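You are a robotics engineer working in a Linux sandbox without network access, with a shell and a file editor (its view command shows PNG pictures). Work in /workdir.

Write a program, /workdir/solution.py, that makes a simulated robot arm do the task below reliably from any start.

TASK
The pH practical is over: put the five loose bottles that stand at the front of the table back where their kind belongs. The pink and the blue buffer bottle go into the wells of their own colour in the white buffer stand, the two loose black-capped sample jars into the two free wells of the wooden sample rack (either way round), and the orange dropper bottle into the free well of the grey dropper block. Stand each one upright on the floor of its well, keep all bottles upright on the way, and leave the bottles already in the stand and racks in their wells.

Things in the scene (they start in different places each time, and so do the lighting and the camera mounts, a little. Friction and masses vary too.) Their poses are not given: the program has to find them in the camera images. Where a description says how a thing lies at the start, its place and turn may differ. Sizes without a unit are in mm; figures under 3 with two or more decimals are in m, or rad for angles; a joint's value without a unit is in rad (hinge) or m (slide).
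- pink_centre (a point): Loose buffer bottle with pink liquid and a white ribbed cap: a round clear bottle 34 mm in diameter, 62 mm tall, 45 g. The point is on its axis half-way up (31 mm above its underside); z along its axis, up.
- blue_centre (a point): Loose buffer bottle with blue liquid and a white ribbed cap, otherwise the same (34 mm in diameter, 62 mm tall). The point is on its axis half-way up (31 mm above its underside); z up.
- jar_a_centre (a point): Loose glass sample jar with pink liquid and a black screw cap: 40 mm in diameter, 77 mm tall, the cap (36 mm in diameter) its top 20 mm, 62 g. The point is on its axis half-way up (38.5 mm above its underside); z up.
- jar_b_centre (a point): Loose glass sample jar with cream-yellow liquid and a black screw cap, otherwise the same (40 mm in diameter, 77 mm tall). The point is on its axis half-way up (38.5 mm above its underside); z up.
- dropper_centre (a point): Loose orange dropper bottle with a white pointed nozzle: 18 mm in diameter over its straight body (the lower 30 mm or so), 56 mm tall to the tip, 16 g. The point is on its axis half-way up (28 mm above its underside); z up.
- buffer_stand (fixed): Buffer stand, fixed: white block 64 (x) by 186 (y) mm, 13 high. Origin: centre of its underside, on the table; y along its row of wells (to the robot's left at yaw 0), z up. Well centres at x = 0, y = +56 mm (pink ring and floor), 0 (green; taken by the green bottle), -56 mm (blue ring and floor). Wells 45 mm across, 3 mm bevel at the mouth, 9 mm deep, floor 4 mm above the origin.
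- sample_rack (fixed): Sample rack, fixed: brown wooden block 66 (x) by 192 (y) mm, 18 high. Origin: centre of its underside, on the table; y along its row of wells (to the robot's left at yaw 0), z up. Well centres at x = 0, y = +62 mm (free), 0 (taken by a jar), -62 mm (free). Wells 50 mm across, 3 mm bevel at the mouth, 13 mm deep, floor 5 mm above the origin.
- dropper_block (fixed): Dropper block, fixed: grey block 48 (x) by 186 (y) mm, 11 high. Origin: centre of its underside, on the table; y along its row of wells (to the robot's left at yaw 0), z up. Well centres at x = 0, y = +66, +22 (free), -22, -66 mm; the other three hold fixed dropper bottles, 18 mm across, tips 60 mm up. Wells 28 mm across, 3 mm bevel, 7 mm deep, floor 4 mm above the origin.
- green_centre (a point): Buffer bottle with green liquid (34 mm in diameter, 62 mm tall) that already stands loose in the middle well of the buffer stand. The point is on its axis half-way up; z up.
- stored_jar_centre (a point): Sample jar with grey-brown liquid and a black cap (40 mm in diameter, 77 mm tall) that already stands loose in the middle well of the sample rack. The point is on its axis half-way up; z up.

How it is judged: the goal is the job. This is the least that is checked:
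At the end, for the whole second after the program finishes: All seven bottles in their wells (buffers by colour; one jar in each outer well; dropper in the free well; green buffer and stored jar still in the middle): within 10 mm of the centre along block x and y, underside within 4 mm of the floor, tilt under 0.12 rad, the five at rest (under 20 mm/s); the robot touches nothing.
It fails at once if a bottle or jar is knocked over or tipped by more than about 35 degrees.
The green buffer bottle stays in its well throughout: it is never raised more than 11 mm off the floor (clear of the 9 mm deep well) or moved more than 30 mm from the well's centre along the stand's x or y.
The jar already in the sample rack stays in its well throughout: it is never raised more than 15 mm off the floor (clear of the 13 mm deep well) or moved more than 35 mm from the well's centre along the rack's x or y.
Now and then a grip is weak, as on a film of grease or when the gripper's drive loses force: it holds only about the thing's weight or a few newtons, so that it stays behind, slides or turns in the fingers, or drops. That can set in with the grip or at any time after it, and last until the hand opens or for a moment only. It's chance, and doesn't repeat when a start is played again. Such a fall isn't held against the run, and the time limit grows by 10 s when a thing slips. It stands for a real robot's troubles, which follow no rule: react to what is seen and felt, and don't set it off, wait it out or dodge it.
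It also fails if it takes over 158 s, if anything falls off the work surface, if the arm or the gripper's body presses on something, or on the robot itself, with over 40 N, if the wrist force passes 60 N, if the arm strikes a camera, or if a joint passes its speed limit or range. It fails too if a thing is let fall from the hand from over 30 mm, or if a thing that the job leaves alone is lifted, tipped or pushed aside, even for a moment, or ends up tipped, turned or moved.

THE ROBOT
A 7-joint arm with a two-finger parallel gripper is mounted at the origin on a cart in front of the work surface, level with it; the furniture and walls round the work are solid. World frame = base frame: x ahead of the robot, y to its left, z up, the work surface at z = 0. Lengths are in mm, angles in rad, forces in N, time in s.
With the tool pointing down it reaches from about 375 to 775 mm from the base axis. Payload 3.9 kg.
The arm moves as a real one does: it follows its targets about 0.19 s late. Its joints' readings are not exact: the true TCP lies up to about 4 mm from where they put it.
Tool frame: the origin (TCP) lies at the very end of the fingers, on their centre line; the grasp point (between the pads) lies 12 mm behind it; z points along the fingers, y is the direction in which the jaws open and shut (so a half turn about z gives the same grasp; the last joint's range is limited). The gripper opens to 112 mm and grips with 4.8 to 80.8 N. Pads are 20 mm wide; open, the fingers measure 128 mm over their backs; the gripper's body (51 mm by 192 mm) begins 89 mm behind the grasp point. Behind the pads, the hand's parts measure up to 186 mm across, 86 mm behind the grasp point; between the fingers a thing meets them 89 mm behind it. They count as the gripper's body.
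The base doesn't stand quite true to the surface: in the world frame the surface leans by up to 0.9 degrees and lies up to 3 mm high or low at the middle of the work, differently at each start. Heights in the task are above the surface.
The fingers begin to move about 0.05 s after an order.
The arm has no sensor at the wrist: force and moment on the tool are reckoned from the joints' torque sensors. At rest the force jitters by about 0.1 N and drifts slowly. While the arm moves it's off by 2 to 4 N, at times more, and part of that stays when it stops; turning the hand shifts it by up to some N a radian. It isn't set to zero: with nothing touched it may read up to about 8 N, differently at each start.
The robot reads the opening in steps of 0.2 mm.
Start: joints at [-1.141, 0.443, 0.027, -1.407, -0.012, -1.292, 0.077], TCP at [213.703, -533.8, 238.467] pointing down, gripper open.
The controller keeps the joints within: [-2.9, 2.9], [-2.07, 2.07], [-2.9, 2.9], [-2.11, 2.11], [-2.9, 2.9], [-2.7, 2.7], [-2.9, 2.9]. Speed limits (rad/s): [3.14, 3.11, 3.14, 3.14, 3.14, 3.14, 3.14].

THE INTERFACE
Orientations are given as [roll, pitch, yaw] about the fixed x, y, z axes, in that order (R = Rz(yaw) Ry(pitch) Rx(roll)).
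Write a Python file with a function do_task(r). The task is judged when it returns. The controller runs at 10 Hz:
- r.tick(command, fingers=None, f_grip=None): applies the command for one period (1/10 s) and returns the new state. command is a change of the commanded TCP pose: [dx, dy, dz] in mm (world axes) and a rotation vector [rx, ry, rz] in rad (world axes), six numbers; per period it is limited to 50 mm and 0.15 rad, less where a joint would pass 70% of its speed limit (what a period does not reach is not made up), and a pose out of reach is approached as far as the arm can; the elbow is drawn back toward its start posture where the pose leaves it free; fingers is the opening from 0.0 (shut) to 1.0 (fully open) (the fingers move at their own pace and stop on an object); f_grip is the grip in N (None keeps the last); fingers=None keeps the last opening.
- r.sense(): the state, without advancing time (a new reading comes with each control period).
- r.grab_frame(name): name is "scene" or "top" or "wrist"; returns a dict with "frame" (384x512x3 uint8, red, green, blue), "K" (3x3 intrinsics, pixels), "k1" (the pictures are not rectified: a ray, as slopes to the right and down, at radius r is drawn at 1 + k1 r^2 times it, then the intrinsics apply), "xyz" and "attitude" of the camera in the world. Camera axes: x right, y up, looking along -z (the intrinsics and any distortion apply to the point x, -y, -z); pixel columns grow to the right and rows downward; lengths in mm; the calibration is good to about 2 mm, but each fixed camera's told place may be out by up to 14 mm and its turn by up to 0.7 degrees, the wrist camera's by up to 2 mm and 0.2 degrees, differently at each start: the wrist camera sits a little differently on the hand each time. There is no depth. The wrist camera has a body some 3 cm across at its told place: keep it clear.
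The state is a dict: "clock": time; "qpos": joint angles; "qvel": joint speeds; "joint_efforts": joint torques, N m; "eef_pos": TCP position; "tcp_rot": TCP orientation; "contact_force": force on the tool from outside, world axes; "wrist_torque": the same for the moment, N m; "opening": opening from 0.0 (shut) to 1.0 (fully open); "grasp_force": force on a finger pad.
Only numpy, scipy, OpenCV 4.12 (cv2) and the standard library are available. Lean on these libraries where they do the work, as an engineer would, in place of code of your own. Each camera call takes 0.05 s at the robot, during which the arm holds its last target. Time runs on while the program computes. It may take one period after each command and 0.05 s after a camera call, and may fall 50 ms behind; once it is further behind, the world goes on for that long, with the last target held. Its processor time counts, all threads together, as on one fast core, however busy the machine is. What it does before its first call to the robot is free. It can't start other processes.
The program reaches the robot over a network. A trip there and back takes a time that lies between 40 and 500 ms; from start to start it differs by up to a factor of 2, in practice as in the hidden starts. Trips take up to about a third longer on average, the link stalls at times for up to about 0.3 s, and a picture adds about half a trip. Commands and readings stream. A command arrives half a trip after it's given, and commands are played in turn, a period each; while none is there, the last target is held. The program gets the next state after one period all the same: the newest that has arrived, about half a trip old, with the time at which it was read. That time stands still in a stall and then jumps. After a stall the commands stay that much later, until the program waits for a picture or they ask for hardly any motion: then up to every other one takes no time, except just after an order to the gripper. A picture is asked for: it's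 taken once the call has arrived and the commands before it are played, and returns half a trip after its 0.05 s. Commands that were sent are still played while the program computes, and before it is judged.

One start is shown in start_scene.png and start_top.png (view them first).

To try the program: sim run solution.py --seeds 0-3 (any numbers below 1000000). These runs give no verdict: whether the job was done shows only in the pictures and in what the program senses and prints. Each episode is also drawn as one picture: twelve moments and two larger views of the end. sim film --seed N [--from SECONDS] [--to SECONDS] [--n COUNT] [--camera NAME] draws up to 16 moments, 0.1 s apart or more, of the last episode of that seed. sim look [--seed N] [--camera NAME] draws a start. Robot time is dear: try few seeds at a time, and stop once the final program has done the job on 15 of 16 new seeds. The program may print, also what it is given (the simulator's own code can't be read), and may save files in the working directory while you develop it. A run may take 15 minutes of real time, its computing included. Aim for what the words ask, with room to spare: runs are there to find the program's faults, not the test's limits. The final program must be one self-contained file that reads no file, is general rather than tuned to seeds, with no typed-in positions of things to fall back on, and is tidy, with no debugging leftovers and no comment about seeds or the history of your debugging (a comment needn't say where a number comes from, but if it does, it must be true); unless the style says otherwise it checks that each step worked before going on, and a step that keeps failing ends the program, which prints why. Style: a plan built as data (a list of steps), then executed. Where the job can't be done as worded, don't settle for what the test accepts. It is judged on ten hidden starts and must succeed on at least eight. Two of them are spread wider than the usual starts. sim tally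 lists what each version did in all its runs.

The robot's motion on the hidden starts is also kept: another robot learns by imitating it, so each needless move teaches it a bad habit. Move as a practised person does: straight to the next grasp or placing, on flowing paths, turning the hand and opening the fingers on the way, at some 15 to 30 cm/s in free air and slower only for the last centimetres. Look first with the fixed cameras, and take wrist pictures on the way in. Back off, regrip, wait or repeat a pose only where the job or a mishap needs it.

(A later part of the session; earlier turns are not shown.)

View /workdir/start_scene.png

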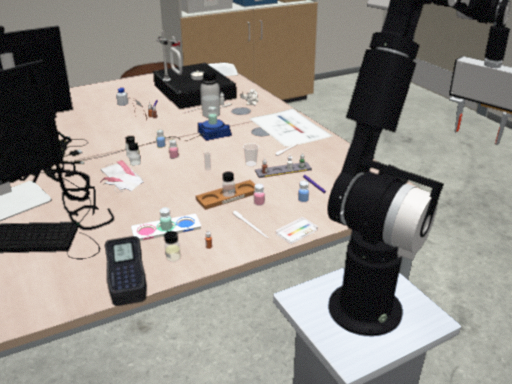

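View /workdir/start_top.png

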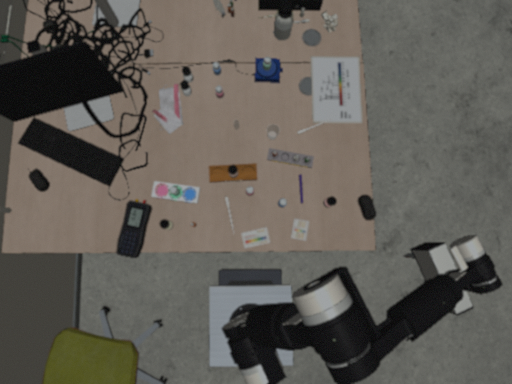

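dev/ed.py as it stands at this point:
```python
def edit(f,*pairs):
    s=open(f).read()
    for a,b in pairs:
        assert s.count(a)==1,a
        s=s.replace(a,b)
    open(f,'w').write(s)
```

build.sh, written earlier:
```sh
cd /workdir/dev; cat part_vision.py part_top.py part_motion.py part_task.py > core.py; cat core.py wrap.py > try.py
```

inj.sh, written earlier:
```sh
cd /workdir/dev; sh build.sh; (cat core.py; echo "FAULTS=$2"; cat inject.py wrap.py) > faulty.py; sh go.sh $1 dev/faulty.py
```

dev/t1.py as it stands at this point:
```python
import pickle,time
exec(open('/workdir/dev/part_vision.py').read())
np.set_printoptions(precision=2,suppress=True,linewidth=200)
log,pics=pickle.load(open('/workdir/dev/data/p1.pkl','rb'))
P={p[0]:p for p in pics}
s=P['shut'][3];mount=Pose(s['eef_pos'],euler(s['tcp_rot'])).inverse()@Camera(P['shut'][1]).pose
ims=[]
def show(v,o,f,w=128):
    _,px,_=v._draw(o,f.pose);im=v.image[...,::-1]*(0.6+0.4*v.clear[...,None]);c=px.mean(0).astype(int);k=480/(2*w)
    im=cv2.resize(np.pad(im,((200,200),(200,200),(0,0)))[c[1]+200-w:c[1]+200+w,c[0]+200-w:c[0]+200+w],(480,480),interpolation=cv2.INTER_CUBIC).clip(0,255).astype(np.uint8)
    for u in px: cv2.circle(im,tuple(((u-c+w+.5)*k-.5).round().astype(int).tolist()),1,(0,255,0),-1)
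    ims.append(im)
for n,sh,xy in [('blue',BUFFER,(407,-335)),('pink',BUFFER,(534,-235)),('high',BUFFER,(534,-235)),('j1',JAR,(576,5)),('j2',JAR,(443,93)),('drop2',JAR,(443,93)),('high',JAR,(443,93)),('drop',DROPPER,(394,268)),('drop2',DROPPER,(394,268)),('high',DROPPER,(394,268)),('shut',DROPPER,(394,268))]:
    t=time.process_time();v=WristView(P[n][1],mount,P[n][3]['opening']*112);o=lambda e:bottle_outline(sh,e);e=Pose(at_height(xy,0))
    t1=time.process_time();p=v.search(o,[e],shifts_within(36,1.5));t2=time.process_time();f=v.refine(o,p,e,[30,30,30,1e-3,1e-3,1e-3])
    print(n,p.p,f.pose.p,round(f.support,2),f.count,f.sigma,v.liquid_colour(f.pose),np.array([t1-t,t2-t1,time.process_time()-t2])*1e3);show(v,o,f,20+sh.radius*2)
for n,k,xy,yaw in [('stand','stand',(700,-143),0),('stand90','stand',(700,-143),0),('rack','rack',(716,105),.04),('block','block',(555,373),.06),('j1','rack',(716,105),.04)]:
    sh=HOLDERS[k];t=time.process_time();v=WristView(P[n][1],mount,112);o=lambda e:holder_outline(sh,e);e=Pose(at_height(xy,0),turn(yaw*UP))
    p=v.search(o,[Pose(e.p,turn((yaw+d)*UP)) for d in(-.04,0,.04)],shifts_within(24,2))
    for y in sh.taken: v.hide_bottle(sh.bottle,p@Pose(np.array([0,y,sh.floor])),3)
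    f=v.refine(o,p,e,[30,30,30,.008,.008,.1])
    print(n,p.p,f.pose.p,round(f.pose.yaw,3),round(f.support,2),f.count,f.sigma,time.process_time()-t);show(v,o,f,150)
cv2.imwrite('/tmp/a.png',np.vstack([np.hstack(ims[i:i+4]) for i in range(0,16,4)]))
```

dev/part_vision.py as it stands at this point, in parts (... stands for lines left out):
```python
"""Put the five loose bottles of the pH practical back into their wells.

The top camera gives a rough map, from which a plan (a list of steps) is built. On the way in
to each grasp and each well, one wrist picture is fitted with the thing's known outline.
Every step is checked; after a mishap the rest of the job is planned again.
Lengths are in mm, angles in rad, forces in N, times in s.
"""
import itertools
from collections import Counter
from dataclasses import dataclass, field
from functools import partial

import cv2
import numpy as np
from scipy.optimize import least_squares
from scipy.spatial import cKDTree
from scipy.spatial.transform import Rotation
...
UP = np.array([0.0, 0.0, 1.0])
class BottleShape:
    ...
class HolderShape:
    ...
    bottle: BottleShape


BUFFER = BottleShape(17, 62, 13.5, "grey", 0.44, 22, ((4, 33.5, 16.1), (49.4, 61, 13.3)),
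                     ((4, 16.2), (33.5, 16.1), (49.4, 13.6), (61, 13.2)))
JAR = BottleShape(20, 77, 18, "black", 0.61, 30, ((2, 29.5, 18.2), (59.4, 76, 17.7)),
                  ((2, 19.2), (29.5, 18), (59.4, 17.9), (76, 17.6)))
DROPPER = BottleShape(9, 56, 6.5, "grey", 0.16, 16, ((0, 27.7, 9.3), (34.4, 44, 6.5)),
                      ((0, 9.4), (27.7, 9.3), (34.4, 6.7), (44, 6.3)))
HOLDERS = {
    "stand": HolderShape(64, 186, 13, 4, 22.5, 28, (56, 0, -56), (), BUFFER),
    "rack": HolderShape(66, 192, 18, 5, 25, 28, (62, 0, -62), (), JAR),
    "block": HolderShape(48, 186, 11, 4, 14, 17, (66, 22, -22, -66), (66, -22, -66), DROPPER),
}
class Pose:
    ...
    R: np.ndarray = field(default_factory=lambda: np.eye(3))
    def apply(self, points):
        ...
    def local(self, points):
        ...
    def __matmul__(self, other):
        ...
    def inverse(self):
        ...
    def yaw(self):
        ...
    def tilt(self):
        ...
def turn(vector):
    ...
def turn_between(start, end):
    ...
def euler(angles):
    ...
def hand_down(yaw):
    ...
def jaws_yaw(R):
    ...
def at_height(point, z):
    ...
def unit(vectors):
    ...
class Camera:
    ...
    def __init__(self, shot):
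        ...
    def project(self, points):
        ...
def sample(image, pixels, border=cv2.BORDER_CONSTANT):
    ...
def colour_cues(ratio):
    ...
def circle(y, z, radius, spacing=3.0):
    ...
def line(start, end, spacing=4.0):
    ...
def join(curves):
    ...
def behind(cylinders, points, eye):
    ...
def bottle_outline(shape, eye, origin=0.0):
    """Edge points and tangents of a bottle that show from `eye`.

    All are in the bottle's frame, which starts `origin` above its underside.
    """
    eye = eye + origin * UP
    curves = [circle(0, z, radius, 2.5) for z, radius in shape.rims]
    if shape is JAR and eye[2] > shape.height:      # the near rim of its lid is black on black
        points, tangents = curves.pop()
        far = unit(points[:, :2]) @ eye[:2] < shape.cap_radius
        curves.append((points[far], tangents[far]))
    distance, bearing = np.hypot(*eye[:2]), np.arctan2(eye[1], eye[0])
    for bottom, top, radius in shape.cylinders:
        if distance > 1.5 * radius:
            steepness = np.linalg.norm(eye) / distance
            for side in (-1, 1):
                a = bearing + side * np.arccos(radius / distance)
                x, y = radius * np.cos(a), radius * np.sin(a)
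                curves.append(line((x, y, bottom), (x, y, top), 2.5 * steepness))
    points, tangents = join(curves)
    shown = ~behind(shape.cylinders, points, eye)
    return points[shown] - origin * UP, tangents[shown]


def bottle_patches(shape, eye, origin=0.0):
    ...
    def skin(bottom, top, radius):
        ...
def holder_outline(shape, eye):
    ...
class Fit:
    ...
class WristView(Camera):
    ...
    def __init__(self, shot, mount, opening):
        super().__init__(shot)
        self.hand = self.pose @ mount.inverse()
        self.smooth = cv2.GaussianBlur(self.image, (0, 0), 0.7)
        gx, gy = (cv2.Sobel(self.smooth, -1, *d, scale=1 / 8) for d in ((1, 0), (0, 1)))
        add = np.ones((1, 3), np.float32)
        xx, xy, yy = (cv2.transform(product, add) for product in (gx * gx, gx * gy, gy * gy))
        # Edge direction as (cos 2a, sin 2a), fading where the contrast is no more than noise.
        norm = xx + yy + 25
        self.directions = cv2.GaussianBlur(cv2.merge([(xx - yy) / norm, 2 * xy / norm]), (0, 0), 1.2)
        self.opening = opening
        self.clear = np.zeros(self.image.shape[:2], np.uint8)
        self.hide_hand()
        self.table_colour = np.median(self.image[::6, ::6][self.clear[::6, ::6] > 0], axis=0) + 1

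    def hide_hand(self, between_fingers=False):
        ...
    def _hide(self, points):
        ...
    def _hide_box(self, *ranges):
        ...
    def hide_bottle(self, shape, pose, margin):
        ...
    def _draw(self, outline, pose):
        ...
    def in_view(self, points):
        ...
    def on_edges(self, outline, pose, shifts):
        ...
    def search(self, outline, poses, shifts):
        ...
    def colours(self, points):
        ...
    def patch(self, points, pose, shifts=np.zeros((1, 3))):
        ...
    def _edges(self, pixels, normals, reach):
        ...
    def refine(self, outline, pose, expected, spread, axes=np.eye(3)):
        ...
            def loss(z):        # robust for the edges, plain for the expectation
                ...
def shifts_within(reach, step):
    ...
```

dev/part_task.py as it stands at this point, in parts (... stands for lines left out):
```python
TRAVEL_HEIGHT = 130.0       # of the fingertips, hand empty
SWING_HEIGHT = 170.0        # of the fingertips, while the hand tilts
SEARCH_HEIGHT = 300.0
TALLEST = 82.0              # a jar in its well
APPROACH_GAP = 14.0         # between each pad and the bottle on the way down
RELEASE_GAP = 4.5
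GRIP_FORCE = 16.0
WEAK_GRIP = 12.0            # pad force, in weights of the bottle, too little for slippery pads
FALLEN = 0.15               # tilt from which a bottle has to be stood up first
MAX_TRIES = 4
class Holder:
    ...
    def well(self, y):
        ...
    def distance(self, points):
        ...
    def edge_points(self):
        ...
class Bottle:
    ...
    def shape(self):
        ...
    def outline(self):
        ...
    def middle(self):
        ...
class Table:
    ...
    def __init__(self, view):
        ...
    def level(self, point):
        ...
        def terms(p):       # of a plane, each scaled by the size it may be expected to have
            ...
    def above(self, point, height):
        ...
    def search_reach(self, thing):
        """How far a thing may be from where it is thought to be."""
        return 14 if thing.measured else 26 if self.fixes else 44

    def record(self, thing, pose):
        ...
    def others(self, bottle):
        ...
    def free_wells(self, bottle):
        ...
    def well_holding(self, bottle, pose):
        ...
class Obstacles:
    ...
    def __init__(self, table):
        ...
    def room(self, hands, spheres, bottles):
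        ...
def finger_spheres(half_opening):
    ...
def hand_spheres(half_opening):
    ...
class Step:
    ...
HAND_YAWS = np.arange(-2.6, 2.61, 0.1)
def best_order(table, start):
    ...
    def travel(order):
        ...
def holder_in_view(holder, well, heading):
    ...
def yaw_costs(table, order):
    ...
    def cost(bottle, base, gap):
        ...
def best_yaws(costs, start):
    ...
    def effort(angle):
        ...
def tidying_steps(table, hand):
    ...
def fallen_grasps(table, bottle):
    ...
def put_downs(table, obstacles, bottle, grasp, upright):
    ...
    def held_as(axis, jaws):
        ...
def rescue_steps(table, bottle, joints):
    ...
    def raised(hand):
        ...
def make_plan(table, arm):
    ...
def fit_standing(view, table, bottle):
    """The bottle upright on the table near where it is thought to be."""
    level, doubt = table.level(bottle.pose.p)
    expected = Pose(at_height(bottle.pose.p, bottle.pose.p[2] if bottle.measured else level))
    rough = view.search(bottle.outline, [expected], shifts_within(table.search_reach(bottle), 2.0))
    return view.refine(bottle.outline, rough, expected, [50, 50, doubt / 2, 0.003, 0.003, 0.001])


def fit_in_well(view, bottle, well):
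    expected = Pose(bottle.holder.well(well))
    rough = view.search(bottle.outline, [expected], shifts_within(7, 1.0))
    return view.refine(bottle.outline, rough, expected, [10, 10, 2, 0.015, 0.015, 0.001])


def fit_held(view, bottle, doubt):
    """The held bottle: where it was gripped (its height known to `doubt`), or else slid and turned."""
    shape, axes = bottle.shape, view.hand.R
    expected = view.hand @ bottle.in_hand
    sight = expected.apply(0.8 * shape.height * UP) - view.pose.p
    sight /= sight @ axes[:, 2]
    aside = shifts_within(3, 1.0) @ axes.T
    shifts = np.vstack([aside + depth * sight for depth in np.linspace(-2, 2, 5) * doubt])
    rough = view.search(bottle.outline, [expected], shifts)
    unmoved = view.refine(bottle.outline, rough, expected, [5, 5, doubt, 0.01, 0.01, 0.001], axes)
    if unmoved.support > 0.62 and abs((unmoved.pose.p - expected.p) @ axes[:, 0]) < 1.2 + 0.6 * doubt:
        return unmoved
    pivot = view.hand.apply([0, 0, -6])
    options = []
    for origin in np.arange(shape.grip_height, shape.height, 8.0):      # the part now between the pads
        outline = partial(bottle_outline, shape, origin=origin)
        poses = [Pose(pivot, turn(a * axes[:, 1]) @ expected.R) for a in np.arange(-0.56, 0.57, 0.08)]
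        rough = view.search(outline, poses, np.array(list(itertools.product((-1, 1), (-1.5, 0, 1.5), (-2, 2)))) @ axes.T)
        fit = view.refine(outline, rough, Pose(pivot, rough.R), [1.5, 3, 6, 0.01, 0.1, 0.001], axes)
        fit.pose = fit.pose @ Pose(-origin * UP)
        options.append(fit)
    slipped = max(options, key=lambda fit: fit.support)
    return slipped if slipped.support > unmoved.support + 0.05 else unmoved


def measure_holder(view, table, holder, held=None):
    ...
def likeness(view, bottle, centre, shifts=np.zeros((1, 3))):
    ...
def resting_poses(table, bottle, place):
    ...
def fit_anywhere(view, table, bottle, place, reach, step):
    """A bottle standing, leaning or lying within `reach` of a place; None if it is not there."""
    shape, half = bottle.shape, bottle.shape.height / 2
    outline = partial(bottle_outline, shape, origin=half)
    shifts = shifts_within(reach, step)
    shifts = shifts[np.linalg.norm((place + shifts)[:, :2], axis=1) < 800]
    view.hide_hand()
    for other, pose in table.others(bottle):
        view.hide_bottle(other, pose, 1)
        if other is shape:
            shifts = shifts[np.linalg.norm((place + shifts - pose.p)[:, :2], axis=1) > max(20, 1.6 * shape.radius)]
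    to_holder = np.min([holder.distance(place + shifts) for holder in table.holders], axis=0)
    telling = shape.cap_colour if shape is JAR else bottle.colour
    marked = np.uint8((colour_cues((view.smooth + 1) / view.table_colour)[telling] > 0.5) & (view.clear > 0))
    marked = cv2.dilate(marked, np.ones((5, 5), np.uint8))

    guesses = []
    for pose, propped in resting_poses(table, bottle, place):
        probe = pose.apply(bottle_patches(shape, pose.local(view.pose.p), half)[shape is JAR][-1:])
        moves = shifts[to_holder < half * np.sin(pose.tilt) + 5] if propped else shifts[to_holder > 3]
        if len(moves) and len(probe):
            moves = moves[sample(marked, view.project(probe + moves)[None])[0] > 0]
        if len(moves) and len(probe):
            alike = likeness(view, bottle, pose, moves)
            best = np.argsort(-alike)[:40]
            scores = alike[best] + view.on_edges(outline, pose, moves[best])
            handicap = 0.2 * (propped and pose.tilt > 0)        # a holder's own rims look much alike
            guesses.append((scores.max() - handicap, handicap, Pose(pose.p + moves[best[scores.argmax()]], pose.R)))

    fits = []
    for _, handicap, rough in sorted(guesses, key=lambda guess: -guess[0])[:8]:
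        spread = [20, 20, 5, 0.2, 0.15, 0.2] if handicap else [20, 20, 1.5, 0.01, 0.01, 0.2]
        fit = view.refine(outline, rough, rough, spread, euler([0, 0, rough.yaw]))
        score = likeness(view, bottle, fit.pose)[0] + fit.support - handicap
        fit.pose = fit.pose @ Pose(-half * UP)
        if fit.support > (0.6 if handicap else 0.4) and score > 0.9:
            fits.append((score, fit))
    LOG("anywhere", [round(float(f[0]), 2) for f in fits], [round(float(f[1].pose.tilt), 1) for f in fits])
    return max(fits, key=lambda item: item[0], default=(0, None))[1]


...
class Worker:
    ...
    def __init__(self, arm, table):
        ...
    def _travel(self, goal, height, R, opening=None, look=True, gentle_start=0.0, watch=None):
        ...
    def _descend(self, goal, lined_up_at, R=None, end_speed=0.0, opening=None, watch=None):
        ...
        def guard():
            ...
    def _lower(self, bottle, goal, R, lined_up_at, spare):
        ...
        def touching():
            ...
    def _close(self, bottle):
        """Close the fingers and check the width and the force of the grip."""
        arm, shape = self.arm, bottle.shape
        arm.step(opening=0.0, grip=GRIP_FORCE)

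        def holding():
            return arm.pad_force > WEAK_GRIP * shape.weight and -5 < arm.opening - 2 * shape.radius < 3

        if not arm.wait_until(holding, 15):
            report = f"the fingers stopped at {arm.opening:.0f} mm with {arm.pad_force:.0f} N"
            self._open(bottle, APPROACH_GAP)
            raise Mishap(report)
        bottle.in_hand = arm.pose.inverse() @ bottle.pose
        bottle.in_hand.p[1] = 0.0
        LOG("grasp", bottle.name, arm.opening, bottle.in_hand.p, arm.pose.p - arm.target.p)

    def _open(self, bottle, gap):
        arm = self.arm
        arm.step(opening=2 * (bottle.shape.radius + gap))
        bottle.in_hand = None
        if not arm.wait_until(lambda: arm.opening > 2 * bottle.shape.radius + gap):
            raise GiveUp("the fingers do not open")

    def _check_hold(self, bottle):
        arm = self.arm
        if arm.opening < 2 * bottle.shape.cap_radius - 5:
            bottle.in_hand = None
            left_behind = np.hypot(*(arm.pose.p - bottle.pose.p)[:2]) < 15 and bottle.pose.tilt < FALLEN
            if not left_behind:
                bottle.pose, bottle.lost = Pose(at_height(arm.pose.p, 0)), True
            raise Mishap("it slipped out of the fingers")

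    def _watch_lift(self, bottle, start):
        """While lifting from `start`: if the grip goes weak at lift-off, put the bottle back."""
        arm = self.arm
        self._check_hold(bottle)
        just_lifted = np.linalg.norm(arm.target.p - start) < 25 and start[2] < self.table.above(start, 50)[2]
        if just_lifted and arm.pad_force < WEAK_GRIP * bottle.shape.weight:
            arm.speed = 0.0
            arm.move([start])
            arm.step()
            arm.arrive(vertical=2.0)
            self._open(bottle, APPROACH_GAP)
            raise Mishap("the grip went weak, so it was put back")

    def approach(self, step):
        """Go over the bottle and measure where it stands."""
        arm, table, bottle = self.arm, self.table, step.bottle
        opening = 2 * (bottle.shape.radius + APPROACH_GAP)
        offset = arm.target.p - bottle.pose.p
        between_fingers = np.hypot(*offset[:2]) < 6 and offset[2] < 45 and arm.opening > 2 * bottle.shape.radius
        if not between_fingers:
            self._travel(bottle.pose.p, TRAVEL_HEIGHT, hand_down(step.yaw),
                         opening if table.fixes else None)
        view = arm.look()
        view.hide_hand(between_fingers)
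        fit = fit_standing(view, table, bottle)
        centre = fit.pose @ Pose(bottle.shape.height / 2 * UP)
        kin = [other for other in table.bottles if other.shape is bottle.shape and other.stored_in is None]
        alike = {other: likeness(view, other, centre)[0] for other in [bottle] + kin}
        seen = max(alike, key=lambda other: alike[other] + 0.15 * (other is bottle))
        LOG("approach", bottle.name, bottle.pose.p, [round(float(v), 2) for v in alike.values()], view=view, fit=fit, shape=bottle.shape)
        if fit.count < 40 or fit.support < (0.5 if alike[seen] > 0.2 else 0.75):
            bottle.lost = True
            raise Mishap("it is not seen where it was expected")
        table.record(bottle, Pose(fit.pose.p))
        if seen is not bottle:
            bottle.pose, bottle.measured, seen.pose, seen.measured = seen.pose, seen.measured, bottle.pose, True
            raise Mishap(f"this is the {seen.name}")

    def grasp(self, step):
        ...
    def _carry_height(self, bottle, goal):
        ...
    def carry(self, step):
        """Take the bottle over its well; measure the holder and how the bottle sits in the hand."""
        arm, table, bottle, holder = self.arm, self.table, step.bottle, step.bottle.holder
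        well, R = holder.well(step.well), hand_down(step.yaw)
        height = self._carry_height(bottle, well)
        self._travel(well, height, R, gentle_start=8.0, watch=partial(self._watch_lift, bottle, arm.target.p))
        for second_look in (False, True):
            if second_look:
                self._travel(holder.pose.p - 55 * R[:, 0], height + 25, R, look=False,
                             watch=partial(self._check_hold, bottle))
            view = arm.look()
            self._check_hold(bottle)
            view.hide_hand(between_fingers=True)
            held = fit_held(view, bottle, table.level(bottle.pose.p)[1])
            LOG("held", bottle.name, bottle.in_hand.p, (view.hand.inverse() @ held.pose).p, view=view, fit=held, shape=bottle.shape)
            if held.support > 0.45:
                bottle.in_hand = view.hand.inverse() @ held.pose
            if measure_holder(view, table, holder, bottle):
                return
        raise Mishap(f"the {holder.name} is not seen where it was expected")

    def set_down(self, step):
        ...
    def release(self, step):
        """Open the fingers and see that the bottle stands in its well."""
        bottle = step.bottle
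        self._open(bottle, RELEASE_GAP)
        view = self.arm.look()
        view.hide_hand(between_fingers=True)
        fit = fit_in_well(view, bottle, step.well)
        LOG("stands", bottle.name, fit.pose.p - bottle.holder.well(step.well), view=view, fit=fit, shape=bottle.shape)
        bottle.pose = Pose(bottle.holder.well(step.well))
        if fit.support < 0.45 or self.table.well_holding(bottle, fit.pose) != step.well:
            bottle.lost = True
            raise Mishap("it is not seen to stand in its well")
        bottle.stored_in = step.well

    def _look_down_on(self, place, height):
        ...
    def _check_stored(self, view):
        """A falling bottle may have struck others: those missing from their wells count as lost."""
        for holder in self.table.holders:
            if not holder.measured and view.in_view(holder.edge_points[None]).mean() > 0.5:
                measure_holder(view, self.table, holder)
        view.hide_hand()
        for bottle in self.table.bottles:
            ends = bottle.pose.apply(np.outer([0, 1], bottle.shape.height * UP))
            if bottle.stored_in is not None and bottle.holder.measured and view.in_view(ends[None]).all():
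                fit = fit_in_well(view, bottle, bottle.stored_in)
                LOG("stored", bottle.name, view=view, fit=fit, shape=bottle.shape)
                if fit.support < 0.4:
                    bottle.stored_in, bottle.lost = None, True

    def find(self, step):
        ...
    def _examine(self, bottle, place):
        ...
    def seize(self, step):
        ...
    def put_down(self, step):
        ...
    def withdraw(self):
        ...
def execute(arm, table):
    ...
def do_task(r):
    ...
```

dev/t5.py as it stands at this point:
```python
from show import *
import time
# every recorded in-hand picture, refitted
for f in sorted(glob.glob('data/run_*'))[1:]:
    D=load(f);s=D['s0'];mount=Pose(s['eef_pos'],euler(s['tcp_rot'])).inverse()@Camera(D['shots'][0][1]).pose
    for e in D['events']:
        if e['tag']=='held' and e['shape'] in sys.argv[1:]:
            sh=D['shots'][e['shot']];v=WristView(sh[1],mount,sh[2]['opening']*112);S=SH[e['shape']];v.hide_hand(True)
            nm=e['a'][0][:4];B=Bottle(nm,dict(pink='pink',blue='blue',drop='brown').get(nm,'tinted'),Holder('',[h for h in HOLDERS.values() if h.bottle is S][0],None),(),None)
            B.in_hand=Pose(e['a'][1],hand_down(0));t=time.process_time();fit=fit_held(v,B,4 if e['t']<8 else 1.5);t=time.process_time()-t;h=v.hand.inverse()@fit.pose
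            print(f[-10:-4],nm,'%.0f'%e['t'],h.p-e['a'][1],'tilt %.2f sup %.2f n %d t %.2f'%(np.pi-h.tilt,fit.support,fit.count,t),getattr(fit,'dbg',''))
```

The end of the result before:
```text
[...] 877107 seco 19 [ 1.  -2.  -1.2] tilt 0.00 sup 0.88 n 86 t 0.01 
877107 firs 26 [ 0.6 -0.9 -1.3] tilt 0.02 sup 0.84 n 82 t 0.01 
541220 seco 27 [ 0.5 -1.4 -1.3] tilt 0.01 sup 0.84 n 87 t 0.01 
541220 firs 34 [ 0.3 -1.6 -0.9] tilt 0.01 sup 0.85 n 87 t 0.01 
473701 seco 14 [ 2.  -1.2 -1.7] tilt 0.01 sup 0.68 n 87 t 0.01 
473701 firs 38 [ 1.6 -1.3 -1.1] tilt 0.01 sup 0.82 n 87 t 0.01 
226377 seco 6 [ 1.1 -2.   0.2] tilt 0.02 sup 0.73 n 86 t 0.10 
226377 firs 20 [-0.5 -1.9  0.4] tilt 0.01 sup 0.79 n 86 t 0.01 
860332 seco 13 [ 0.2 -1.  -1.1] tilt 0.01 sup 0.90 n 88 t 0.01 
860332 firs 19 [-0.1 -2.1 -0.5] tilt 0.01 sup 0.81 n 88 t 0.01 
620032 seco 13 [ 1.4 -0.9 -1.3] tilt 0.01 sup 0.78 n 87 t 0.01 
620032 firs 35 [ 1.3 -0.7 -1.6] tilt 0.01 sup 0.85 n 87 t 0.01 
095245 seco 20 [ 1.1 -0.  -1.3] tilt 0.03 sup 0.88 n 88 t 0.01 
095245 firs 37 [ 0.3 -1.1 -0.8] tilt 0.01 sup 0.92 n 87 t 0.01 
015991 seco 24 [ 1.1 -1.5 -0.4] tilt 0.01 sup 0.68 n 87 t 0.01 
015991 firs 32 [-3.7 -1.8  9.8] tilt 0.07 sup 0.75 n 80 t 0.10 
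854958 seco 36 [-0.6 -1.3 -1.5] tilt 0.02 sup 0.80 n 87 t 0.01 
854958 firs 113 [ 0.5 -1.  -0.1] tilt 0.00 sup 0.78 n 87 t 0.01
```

```bash
cd /workdir/dev; python3 - <<'E'
from ed import edit
edit('part_vision.py',
("import itertools\n","import copy\nimport itertools\n"),
("dataclass, field\n","dataclass, field, replace\n"),
("DROPPER = BottleShape","JAR_LID = replace(JAR, cylinders=JAR.cylinders[1:], rims=JAR.rims[2:])\nDROPPER = BottleShape"),
("if shape is JAR and eye[2] > shape.height:      # the near rim of its lid is black on black",'if shape.cap_colour == "black" and eye[2] > shape.height:       # its near rim is black on black'),
('''        self.smooth = cv2.GaussianBlur(self.image, (0, 0), 0.7)
''','''        self.opening = opening
        self._find_edges(self.image)
        self.clear = np.zeros(self.image.shape[:2], np.uint8)
        self.hide_hand()
        self.table_colour = np.median(self.image[::6, ::6][self.clear[::6, ::6] > 0], axis=0) + 1

    def _find_edges(self, image):
        self.smooth = cv2.GaussianBlur(image, (0, 0), 0.7)
'''),
('''        self.opening = opening
        self.clear = np.zeros(self.image.shape[:2], np.uint8)
        self.hide_hand()
        self.table_colour = np.median(self.image[::6, ::6][self.clear[::6, ::6] > 0], axis=0) + 1

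    def hide_hand''','''
    def cue(self, colour):
        """One colour cue over the whole picture."""
        return colour_cues((self.smooth + 1) / self.table_colour)[colour]

    def only(self, colour):
        """This view with no edges but those of one colour's patches."""
        view = copy.copy(self)
        view._find_edges(cv2.merge([60 * np.float32(self.cue(colour) > 0.9)] * 3))
        return view

    def hide_hand'''))
edit('part_task.py',
("(colour_cues((view.smooth + 1) / view.table_colour)[telling] > 0.5)","(view.cue(telling) > 0.5)"),
("""    expected = view.hand @ bottle.in_hand
""","""    if shape is JAR:        # from so close, its faint glass edges mislead
        shape, view = JAR_LID, view.only("black")
    outline = partial(bottle_outline, shape)
    expected = view.hand @ bottle.in_hand
"""),
("""    rough = view.search(bottle.outline, [expected], shifts)
    unmoved = view.refine(bottle.outline,""","""    rough = view.search(outline, [expected], shifts)
    unmoved = view.refine(outline,"""))
E
sh build.sh;OMP_NUM_THREADS=1 python3 t5.py JAR;OMP_NUM_THREADS=1 python3 t5.py BUFFER DROPPER
```

```text
086842 firs 19 [ 0.3 -1.2 -0.5] tilt 0.00 sup 0.97 n 30 t 0.03 
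086842 seco 27 [ 0.1 -0.4 -0.3] tilt 0.00 sup 0.97 n 30 t 0.02 
967671 seco 13 [-0.1 -1.9  0.5] tilt 0.00 sup 0.97 n 29 t 0.02 
877107 seco 19 [ 0.5 -1.9  0.7] tilt 0.00 sup 0.94 n 31 t 0.02 
877107 firs 26 [ 0.6 -1.9 -0.1] tilt 0.00 sup 0.96 n 28 t 0.02 
541220 seco 27 [ 0.4 -1.8  0.4] tilt 0.00 sup 0.97 n 31 t 0.02 
541220 firs 34 [ 0.3 -2.   0.3] tilt 0.00 sup 0.93 n 29 t 0.02 
473701 seco 14 [ 0.4 -1.1  0.3] tilt 0.00 sup 0.73 n 30 t 0.02 
473701 firs 38 [ 4.1 -2.1 -8.2] tilt 0.13 sup 0.65 n 23 t 0.08 
226377 seco 6 [ 0.5 -1.4 -0.1] tilt 0.00 sup 0.93 n 30 t 0.02 
226377 firs 20 [-1.  -1.2  1.3] tilt 0.00 sup 0.80 n 30 t 0.02 
860332 seco 13 [-0.2 -1.6  0.2] tilt 0.00 sup 0.97 n 31 t 0.02 
860332 firs 19 [-0.  -1.4  0.8] tilt 0.00 sup 0.81 n 32 t 0.02 
620032 seco 13 [ 0.1 -1.2  0.3] tilt 0.00 sup 0.63 n 30 t 0.02 
620032 firs 35 [ 9.7 -2.5 -4.9] tilt 0.25 sup 0.58 n 24 t 0.09 
095245 seco 20 [-0.3 -1.7  1.3] tilt 0.00 sup 0.94 n 31 t 0.02 
095245 firs 37 [ 0.1 -1.  -7.5] tilt 0.04 sup 0.85 n 26 t 0.09 
015991 seco 24 [ 3.5 -3.2 -0.2] tilt 0.15 sup 0.96 n 25 t 0.09 
015991 firs 32 [ 0.3 -2.8 14.2] tilt 0.01 sup 0.96 n 27 t 0.09 
854958 seco 36 [ 0.1 -1.1  0.2] tilt 0.00 sup 0.94 n 31 t 0.02 
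854958 firs 113 [-0.2 -1.2  1.2] tilt 0.00 sup 0.93 n 30 t 0.03 
086842 blue 6 [-0.3 -1.6  1. ] tilt 0.01 sup 0.89 n 94 t 0.01 
086842 pink 13 [-0.8 -1.5  0.6] tilt 0.02 sup 0.85 n 93 t 0.01 
086842 drop 36 [-0.6 -1.5 -0.4] tilt 0.01 sup 0.90 n 73 t 0.01 
967671 pink 6 [-1.  -1.5  1.4] tilt 0.02 sup 0.89 n 94 t 0.01 
877107 blue 7 [ 1.6 -1.7 -4.6] tilt 0.01 sup 0.92 n 89 t 0.01 
877107 pink 13 [-0.1 -1.6  0.3] tilt 0.01 sup 0.92 n 95 t 0.01 
877107 drop 33 [ 0.1 -1.9 -0.6] tilt 0.01 sup 0.85 n 81 t 0.01 
541220 blue 6 [ 1.2 -2.  -2.3] tilt 0.01 sup 0.75 n 88 t 0.01 
541220 drop 13 [-0.8 -2.3  0.8] tilt 0.02 sup 0.85 n 81 t 0.01 
541220 pink 21 [-0.4 -1.9  0.6] tilt 0.01 sup 0.80 n 93 t 0.01 
473701 blue 6 [ 0.2 -0.7 -1.6] tilt 0.01 sup 0.91 n 95 t 0.01 
473701 pink 25 [-0.6 -0.6 -0.6] tilt 0.01 sup 0.89 n 94 t 0.01 
473701 drop 32 [ 0.3 -1.  -0.2] tilt 0.01 sup 0.96 n 73 t 0.01 
226377 drop 13 [-0.2 -1.8  0.5] tilt 0.01 sup 0.85 n 81 t 0.01 
226377 pink 27 [-0.5 -2.1  0.8] tilt 0.01 sup 0.85 n 95 t 0.01 
226377 blue 33 [-0.3 -2.2  0.7] tilt 0.01 sup 0.86 n 93 t 0.01 
860332 pink 5 [-0.6 -1.6  1. ] tilt 0.02 sup 0.88 n 93 t 0.01 
860332 drop 26 [ 0.2 -1.7  0.1] tilt 0.01 sup 0.99 n 74 t 0.01 
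860332 blue 33 [ 0.2 -1.5  0. ] tilt 0.01 sup 0.90 n 93 t 0.01 
620032 blue 5 [ 0.6 -0.8 -2.9] tilt 0.01 sup 0.88 n 95 t 0.01 
620032 pink 21 [-0.3 -0.6 -0.7] tilt 0.01 sup 0.87 n 95 t 0.01 
620032 drop 28 [ 0.4 -0.9  0. ] tilt 0.01 sup 0.90 n 73 t 0.01 
095245 blue 6 [ 0.6 -0.8 -0.8] tilt 0.00 sup 0.95 n 94 t 0.01 
095245 pink 13 [ 0.1 -0.7 -0.8] tilt 0.01 sup 0.89 n 95 t 0.01 
095245 drop 28 [ 0.3 -0.9  0.5] tilt 0.01 sup 0.95 n 74 t 0.01 
015991 blue 7 [-7.4 -2.4  3. ] tilt 0.27 sup 0.71 n 78 t 0.08 
015991 pink 16 [ 0. -3. 29.] tilt 0.02 sup 0.96 n 105 t 0.08 
015991 drop 46 [ 2.3 -1.3 -8.7] tilt 0.31 sup 0.56 n 80 t 0.08 
854958 pink 43 [-0.1 -1.5 -0.3] tilt 0.01 sup 0.90 n 93 t 0.01 
854958 drop 84 [-0.6 -2.   0.2] tilt 0.01 sup 0.98 n 81 t 0.01 
854958 blue 106 [-0.3 -1.5 -0. ] tilt 0.00 sup 0.87 n 95 t 0.01
```

```bash
cd /workdir/dev; python3 - <<'E'
from ed import edit
edit('part_vision.py',
('''    def only(self, colour):
        """This view with no edges but those of one colour's patches."""
        view = copy.copy(self)
        view._find_edges(cv2.merge([60 * np.float32(self.cue(colour) > 0.9)] * 3))
''','''    def lid_only(self):
        """This view with no edges but those of things as dark as the lid between the fingers.

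        It goes by red, in which the pads and the wood are bright.
        """
        between = self.hand.apply(shifts_within(16, 2.0) - 25 * UP)
        black = np.quantile(sample(self.smooth, self.project(between)[None])[..., 0], 0.2)
        view = copy.copy(self)
        view._find_edges(cv2.merge([2 * np.clip(self.smooth[..., 0] - black, 16, 40)] * 3))
'''))
edit('part_task.py',('view.only("black")','view.lid_only()'))
edit('t5.py',("            print(f","            q=v.lid_only();im=(q.smooth*3*(.5+.5*v.clear[...,None])).astype(np.uint8);im=cv2.resize(im[180:310,170:300],None,fx=2.4,fy=2.4);[cv2.circle(im,tuple(((u-[170,180]+.5)*2.4).astype(int).tolist()),1,(0,0,255),-1) for u in v._draw(partial(bottle_outline,JAR_LID),fit.pose)[1]];ims.append(im)\n            print(f"),("import time\n","import time\nims=[]\n"))
open('t5.py','a').write("ims=ims[-30:];ims+=[ims[0]*0]*(-len(ims)%6);cv2.imwrite('/tmp/a.png',np.vstack([np.hstack(ims[i:i+6]) for i in range(0,len(ims),6)]))\n")
E
sh build.sh;OMP_NUM_THREADS=1 python3 t5.py JAR
```

View /tmp/a.png

```text
086842 firs 19 [ 0.3 -1.2 -0.9] tilt 0.00 sup 0.93 n 29 t 0.02 
086842 seco 27 [ 0.1 -0.4 -1.1] tilt 0.00 sup 0.97 n 29 t 0.01 
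967671 seco 13 [-0.1 -1.9 -0.3] tilt 0.00 sup 0.93 n 29 t 0.01 
877107 seco 19 [ 0.4 -1.8 -0.2] tilt 0.00 sup 0.93 n 30 t 0.02 
877107 firs 26 [ 0.6 -1.9 -0.7] tilt 0.00 sup 0.93 n 27 t 0.01 
541220 seco 27 [ 0.2 -1.7 -0. ] tilt 0.00 sup 0.94 n 31 t 0.01 
541220 firs 34 [ 0.2 -2.  -0.2] tilt 0.00 sup 0.93 n 29 t 0.01 
473701 seco 14 [ 0.4 -1.1 -0.9] tilt 0.00 sup 0.86 n 29 t 0.01 
473701 firs 38 [ 0.2 -1.1 -0.5] tilt 0.00 sup 0.93 n 29 t 0.02 
226377 seco 6 [ 0.1 -1.3  0. ] tilt 0.00 sup 1.00 n 29 t 0.01 
226377 firs 20 [-1.2 -1.2  0.7] tilt 0.00 sup 0.90 n 29 t 0.01 
860332 seco 13 [-0.5 -1.9  0.4] tilt 0.00 sup 0.94 n 31 t 0.02 
860332 firs 19 [ 0.  -1.4 -0.1] tilt 0.00 sup 0.97 n 32 t 0.02 
620032 seco 13 [ 0.  -1.1 -0.9] tilt 0.00 sup 0.90 n 29 t 0.01 
620032 firs 35 [-0.4 -1.1 -0.1] tilt 0.00 sup 0.97 n 29 t 0.02 
095245 seco 20 [-0.2 -1.7  0.3] tilt 0.00 sup 0.94 n 31 t 0.01 
095245 firs 37 [ 0.3 -0.8 -0. ] tilt 0.00 sup 0.94 n 31 t 0.02 
015991 seco 24 [-6.2 -3.6 -0.3] tilt 0.00 sup 1.00 n 25 t 0.08 
015991 firs 32 [-0.8 -2.8 12.4] tilt 0.01 sup 0.96 n 26 t 0.08 
854958 seco 36 [ 0.1 -1.  -1. ] tilt 0.00 sup 0.94 n 31 t 0.01 
854958 firs 113 [-0.1 -1.3  0.1] tilt 0.00 sup 0.93 n 29 t 0.01
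```

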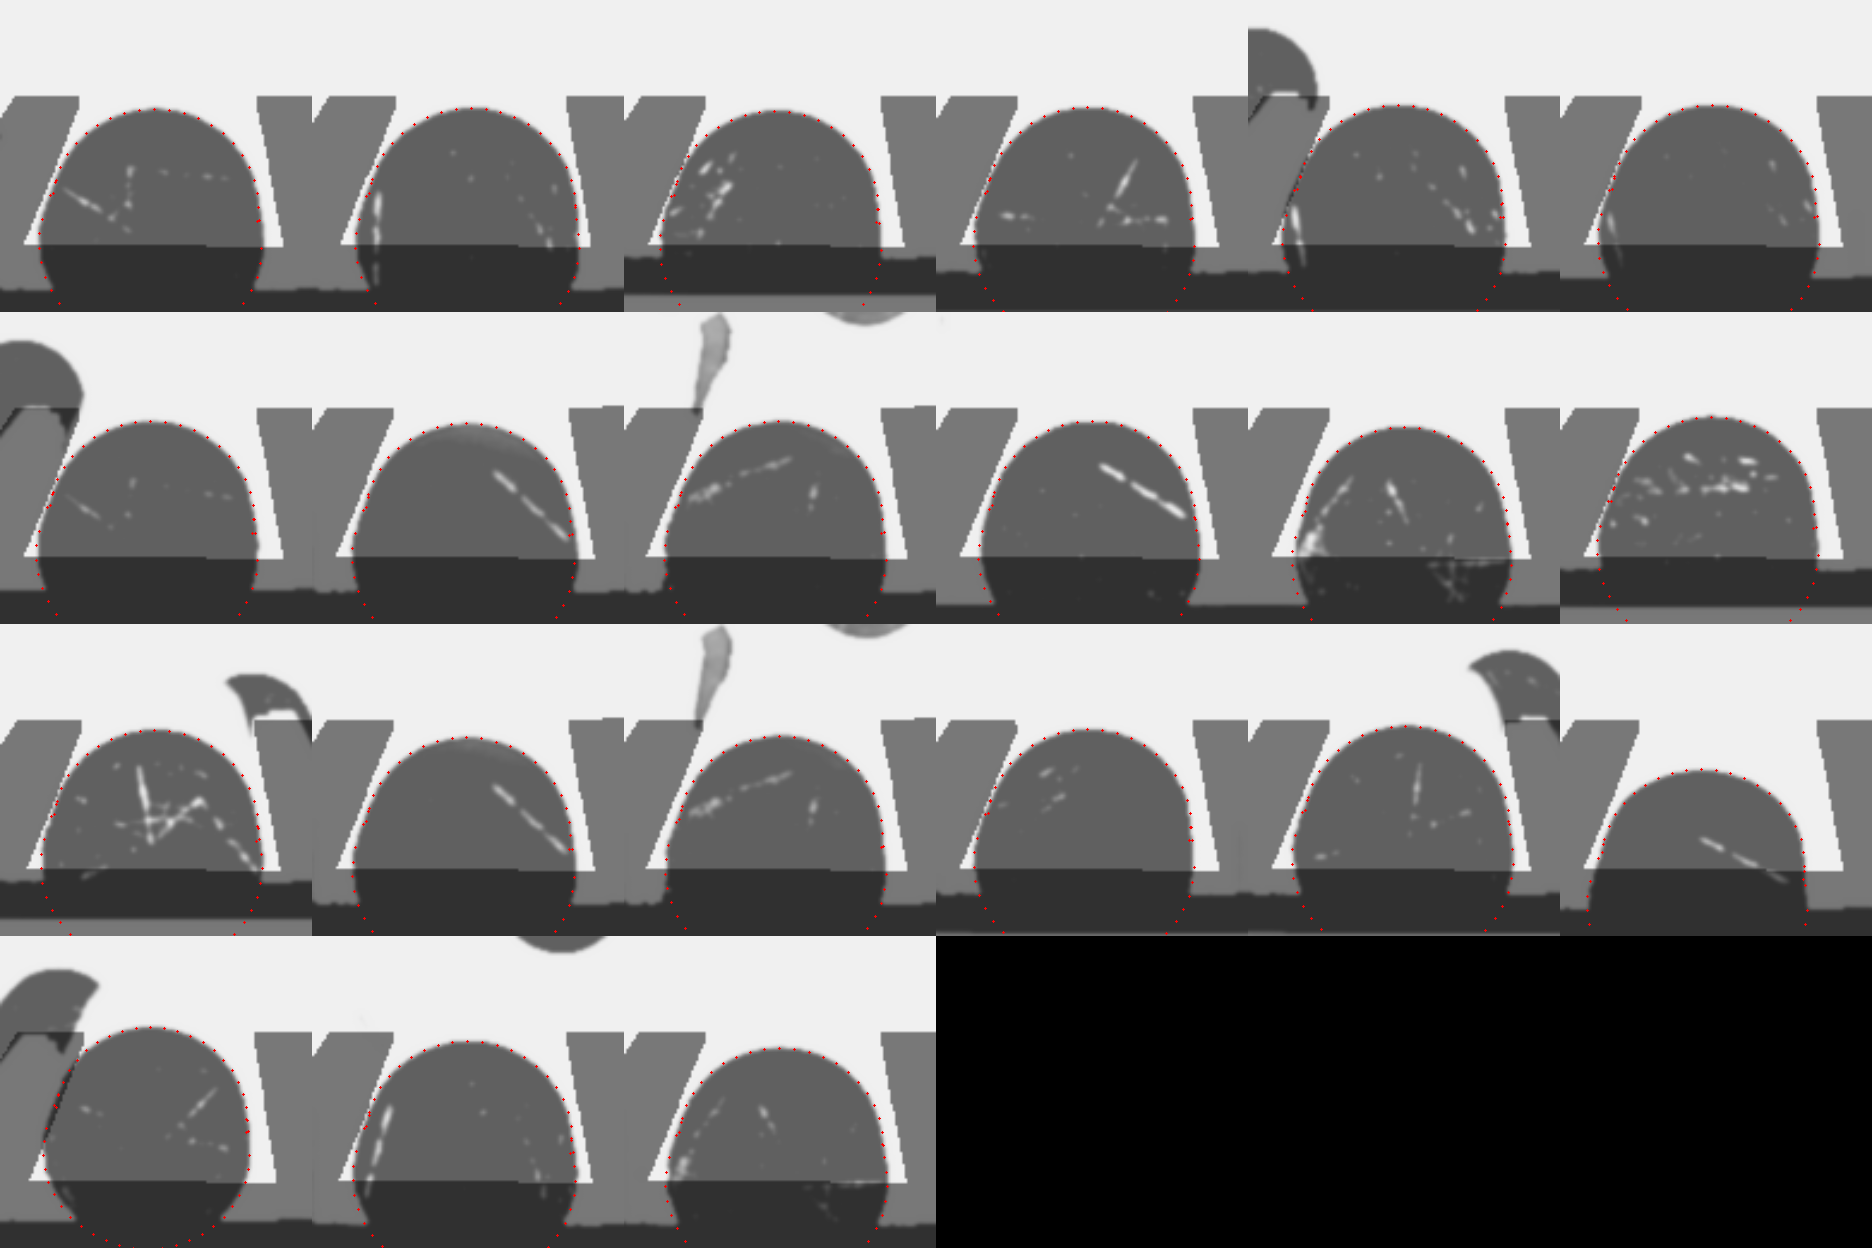

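```bash
cd /workdir/dev; python3 - <<'E'
from ed import edit
edit('part_task.py',
('''def fit_in_well(view, bottle, well):
    expected = Pose(bottle.holder.well(well))
    rough = view.search(bottle.outline, [expected], shifts_within(7, 1.0))
    return view.refine(bottle.outline, rough, expected, [10, 10, 2, 0.015, 0.015, 0.001])
''','''def close_up(view, shape):
    """The view and the shape to fit for a bottle between the fingers."""
    view.hide_hand(between_fingers=True)
    if shape is JAR:        # from so close, its faint glass edges mislead
        return view.lid_only(), JAR_LID
    return view, shape


def fit_in_well(view, shape, floor):
    outline, expected = partial(bottle_outline, shape), Pose(floor)
    rough = view.search(outline, [expected], shifts_within(7, 1.0))
    return view.refine(outline, rough, expected, [10, 10, 2, 0.015, 0.015, 0.001])
'''),
('''    shape, axes = bottle.shape, view.hand.R
    if shape is JAR:        # from so close, its faint glass edges mislead
        shape, view = JAR_LID, view.only("black")
'''.replace('only("black")','lid_only()'),'''    view, shape = close_up(view, bottle.shape)
    axes = view.hand.R
'''),
('''    if unmoved.support > 0.62 and abs((unmoved.pose.p - expected.p) @ axes[:, 0]) < 1.2 + 0.6 * doubt:
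''','''    displaced = abs((unmoved.pose.p - expected.p) @ axes[:, 0]) > 1.2 + 0.6 * doubt
    if unmoved.support > 0.7 and not displaced:
'''),
("unmoved.support + 0.05 else","unmoved.support + (-0.1 if displaced else 0.08) else"),
("            view.hide_hand(between_fingers=True)\n            held","            held"),
("""        view.hide_hand(between_fingers=True)
        fit = fit_in_well(view, bottle, step.well)
""","""        fit = fit_in_well(*close_up(view, bottle.shape), bottle.holder.well(step.well))
"""),
("fit_in_well(view, bottle, bottle.stored_in)","fit_in_well(view, bottle.shape, bottle.holder.well(bottle.stored_in))"),
('''        if not arm.wait_until(holding, 15):
''','''        arm.wait_until(lambda: arm.pad_force > 0.3 or arm.opening < shape.radius)
        if not arm.wait_until(holding, 3):
'''),
('''    def _check_hold(self, bottle):
        arm = self.arm
        if arm.opening < 2 * bottle.shape.cap_radius - 5:
            bottle.in_hand = None
            left_behind = np.hypot(*(arm.pose.p - bottle.pose.p)[:2]) < 15 and bottle.pose.tilt < FALLEN
            if not left_behind:
                bottle.pose, bottle.lost = Pose(at_height(arm.pose.p, 0)), True
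''','''    def _parted_with(self, bottle):
        """Note that a bottle has left the hand: unless that was over its old place, it is lost."""
        bottle.in_hand = None
        if np.hypot(*(self.arm.pose.p - bottle.pose.p)[:2]) > 15:
            bottle.pose, bottle.lost = Pose(self.table.above(self.arm.pose.p, 0)), True

    def _check_hold(self, bottle):
        if self.arm.opening < 2 * bottle.shape.cap_radius - 5:
            self._parted_with(bottle)
'''),
('''            self._open(bottle, APPROACH_GAP)
            raise Mishap("the grip went''','''            self._open(bottle, RELEASE_GAP)
            self._parted_with(bottle)
            raise Mishap("the grip went'''),
("        between_fingers = np.hypot(*offset[:2]) < 6 and offset[2] < 45 and arm.opening > 2 * bottle.shape.radius\n",
 "        between_fingers = (np.hypot(*offset[:2]) < 6 and offset[2] < 45 and arm.target.tilt > 3.1\n                           and arm.opening > 2 * bottle.shape.radius)\n"),
("        return 14 if thing.measured else","        return 18 if thing.measured else"),
)
E
sh build.sh;OMP_NUM_THREADS=1 python3 t5.py JAR | grep 015991; sh inj.sh 3,4,6 "[('drop',4),None,('drop',13),None,('late',5)]"
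```

```text
015991 seco 24 [ 6.9 -3.5 -0.6] tilt 0.21 sup 1.00 n 27 t 0.08 
015991 firs 32 [-0.8 -2.8 12.4] tilt 0.01 sup 0.96 n 26 t 0.08 
seed 3: ran (66.08 s, 1.93 s of it while the program computed)
  {'wrist_N': 34.92, 'joint_speed': 0.51}
      inject pink bottle ('drop', 4)
    carry (pink bottle): it slipped out of the fingers
      inject blue bottle None
      inject first jar ('drop', 13)
    carry (first jar): it slipped out of the fingers
      inject second jar None
      inject dropper ('late', 5)
    set_down (dropper): it met something 9 mm above the floor of its well
    set_down (dropper): it met something 6 mm above the floor of its well
    All bottles stand in their wells.
== /workdir/dev/data/run_1799220806294920.pkl
pink b t 2.8 err[ 4. 12.] s0.89 c0.8 w34.1
pink b t 5.5 err[-9. -3.] s0.91 c0.8 w34.1 held[ 0.7 -1.7  0.3] tl0.01 s0.81 H[-0.5  2.5  2. ] s0.95 dn[ 0.1 -0.2  3.8] F13 gmin8.9 dw0.0 st[-0.4  1.  -1.4] tl0.02 s0.84
blue b t12.9 err[-1. -2.] s0.88 c0.9 w34.1 held[-0.5 -2.2 -0. ] tl0.02 s0.90 H[-0.5  0.8  0.2] s0.97 dn[ 0.6 -1.5  1.4] F13 gmin15.9 dw0.0 st[ 0.4 -1.  -0.2] tl0.02 s0.89
first  t19.6 err[1. 2.] s0.74 c0.8 w37.6 <stored@220 s0.89 tl0.01> <stored@220 s0.92 tl0.01> <stored@220 s0.89 tl0.01> <far@220 s0.66 tl1.58> <near@233 s0.68 tl1.57> w38.8 dn[ 0.6 -0.4 -2.3] F5 gmin16.0 dw0.0 <near@363 s0.75 tl0.03>
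first  t41.1 err[1. 3.] s0.88 c0.7 w38.4 held[-0.2 -1.9  0.7] tl0.01 s0.97 H[-4.1  3.8 -0.3] s0.78 dn[ 0.4 -0.2  1.3] F24 gmin16.0 dw0.0 st[-0.1 -0.7  0.1] tl0.01 s0.97
second t48.3 err[ 0. -0.] s0.73 c0.8 w38.6 held[-0.8 -2.5  0.9] tl0.01 s1.00 H[-1.6 -0.2 -0.4] s1.00 dn[ 0.4 -0.4  1.1] F9 gmin16.0 dw0.0 st[ 0.7 -0.5  0. ] tl0.00 s0.93
droppe t54.9 err[ 2. -4.] s0.90 c0.6 w17.5 held[-0.3 -2.3  2. ] tl0.01 s0.97 H[-2.   2.7 -0.7] s1.00 dn[ 1.3 -0.2  9.3] F34 gmin0.0 dw3.1 held[2.  0.4 1.7] tl0.01 s0.71 H[-0.4 -0.3 -0.1] s0.97 dn[ 0.3 -0.1  6.2] F25 gmin0.0 dw3.1 held[-0.7 -0.1  2.8] tl0.02 s0.77 H[ 0.  0. -0.] s0.96 dn[ 0.1 -0.5  3.6] F14 gmin0.0 dw3.1 st[-1.5 -0.5 -0.5] tl0.02 s0.95
seed 4: stopped at 32.24 s: the force at the wrist passed 60 N (32.24 s, 2.35 s of it while the program computed)
  {'wrist_N': 73.07, 'joint_speed': 0.25}
      inject first jar ('drop', 4)
    carry (first jar): it slipped out of the fingers
      inject dropper None
      inject second jar ('drop', 13)
    carry (second jar): it slipped out of the fingers
seed 6: ran (82.09 s, 2.69 s of it while the program computed)
  {'wrist_N': 43.43, 'joint_speed': 0.38}
      inject pink bottle ('drop', 4)
    carry (pink bottle): it slipped out of the fingers
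      inject blue bottle None
      inject first jar ('drop', 13)
    release (first jar): it is not seen to stand in its well
    put_down (first jar): the grip went weak, so it was put back
      inject second jar None
      inject dropper ('late', 5)
    set_down (dropper): it met something 15 mm above the floor of its well
    All bottles stand in their wells.
== /workdir/dev/data/run_1799220828053833.pkl
pink b t 2.1 err[2. 8.] s0.94 c0.8 w34.1
pink b t 5.1 err[-2.  5.] s0.92 c0.8 w34.1 held[ 0.1 -0.9 -2.6] tl0.02 s0.87 H[ 4.3 -3.6  5.5] s0.92 dn[ 0.5 -0.4  1. ] F13 gmin16.0 dw0.0 st[ 0.5 -0.3  0.9] tl0.02 s0.95
blue b t12.9 err[ 1. -2.] s0.93 c0.8 w34.1 held[-0.9 -1.2 -0.4] tl0.02 s0.89 H[-0.5  0.8 -0.1] s0.96 dn[ 0.2 -0.  -0.4] F20 gmin16.0 dw0.0 st[ 0.3 -0.3  0.7] tl0.02 s0.91
first  t19.3 err[-1. -1.] s0.71 c0.6 w36.9 held[-13.8   2.  -10.3] tl0.49 s0.13 H[ 2.2 -0.6  0. ] s0.92 dn[ 0.2 -0.8  0.1] F1 gmin0.0 dw5.0 st[2.8 0.2 0. ] tl0.00 s0.27 <stored@235 s0.96 tl0.03> <far@235 s0.70 tl1.56> <near@247 s0.63 tl1.57> w37.9 dn[ 0.2 -0.3 -2.3] F14 gmin15.9 dw0.0 <near@342 s0.66 tl1.55> w37.9 <stored@404 s0.92 tl0.01> <stored@404 s0.95 tl0.01> <stored@404 s0.90 tl0.01> <far@404 s0.69 tl1.56> <near@416 s0.79 tl1.58> w38.6 dn[-0.5  0.2 -0.3] F4 gmin16.0 dw0.0 <near@526 s0.87 tl0.02>
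first  t58.9 err[-0. -1.] s0.80 c0.4 w37.6 held[ 0.2 -1.4 -0.2] tl0.01 s0.93 H[-0.1 -0.6  0. ] s0.97 dn[ 0.4 -1.1  0.4] F3 gmin16.0 dw0.0 st[ 0.3 -1.1  0.5] tl0.00 s1.00
second t65.1 err[-3. -1.] s0.77 c0.6 w37.2 held[-0.7 -0.4 -0.1] tl0.01 s0.90 H[-1.2  0.6  0.2] s0.95 dn[ 0.  -0.5 -4. ] F-0 gmin16.0 dw0.2 st[-1.2  1.5  0.1] tl0.00 s0.93
droppe t72.6 err[ 2. -0.] s0.96 c0.6 w17.5 held[-0.7 -1.4  0.4] tl0.00 s0.96 H[0.7 2.8 1.9] s1.00 dn[ 1.6 -0.8 14.6] F44 gmin0.0 dw4.3 held[-2.5  0.4 11.6] tl0.11 s0.91 H[-0.4 -0.1  0.3] s1.00 dn[ 1.  -0.8  2.1] F10 gmin0.0 dw4.3 st[1.5 0.1 0. ] tl0.01 s0.98
3 run
```

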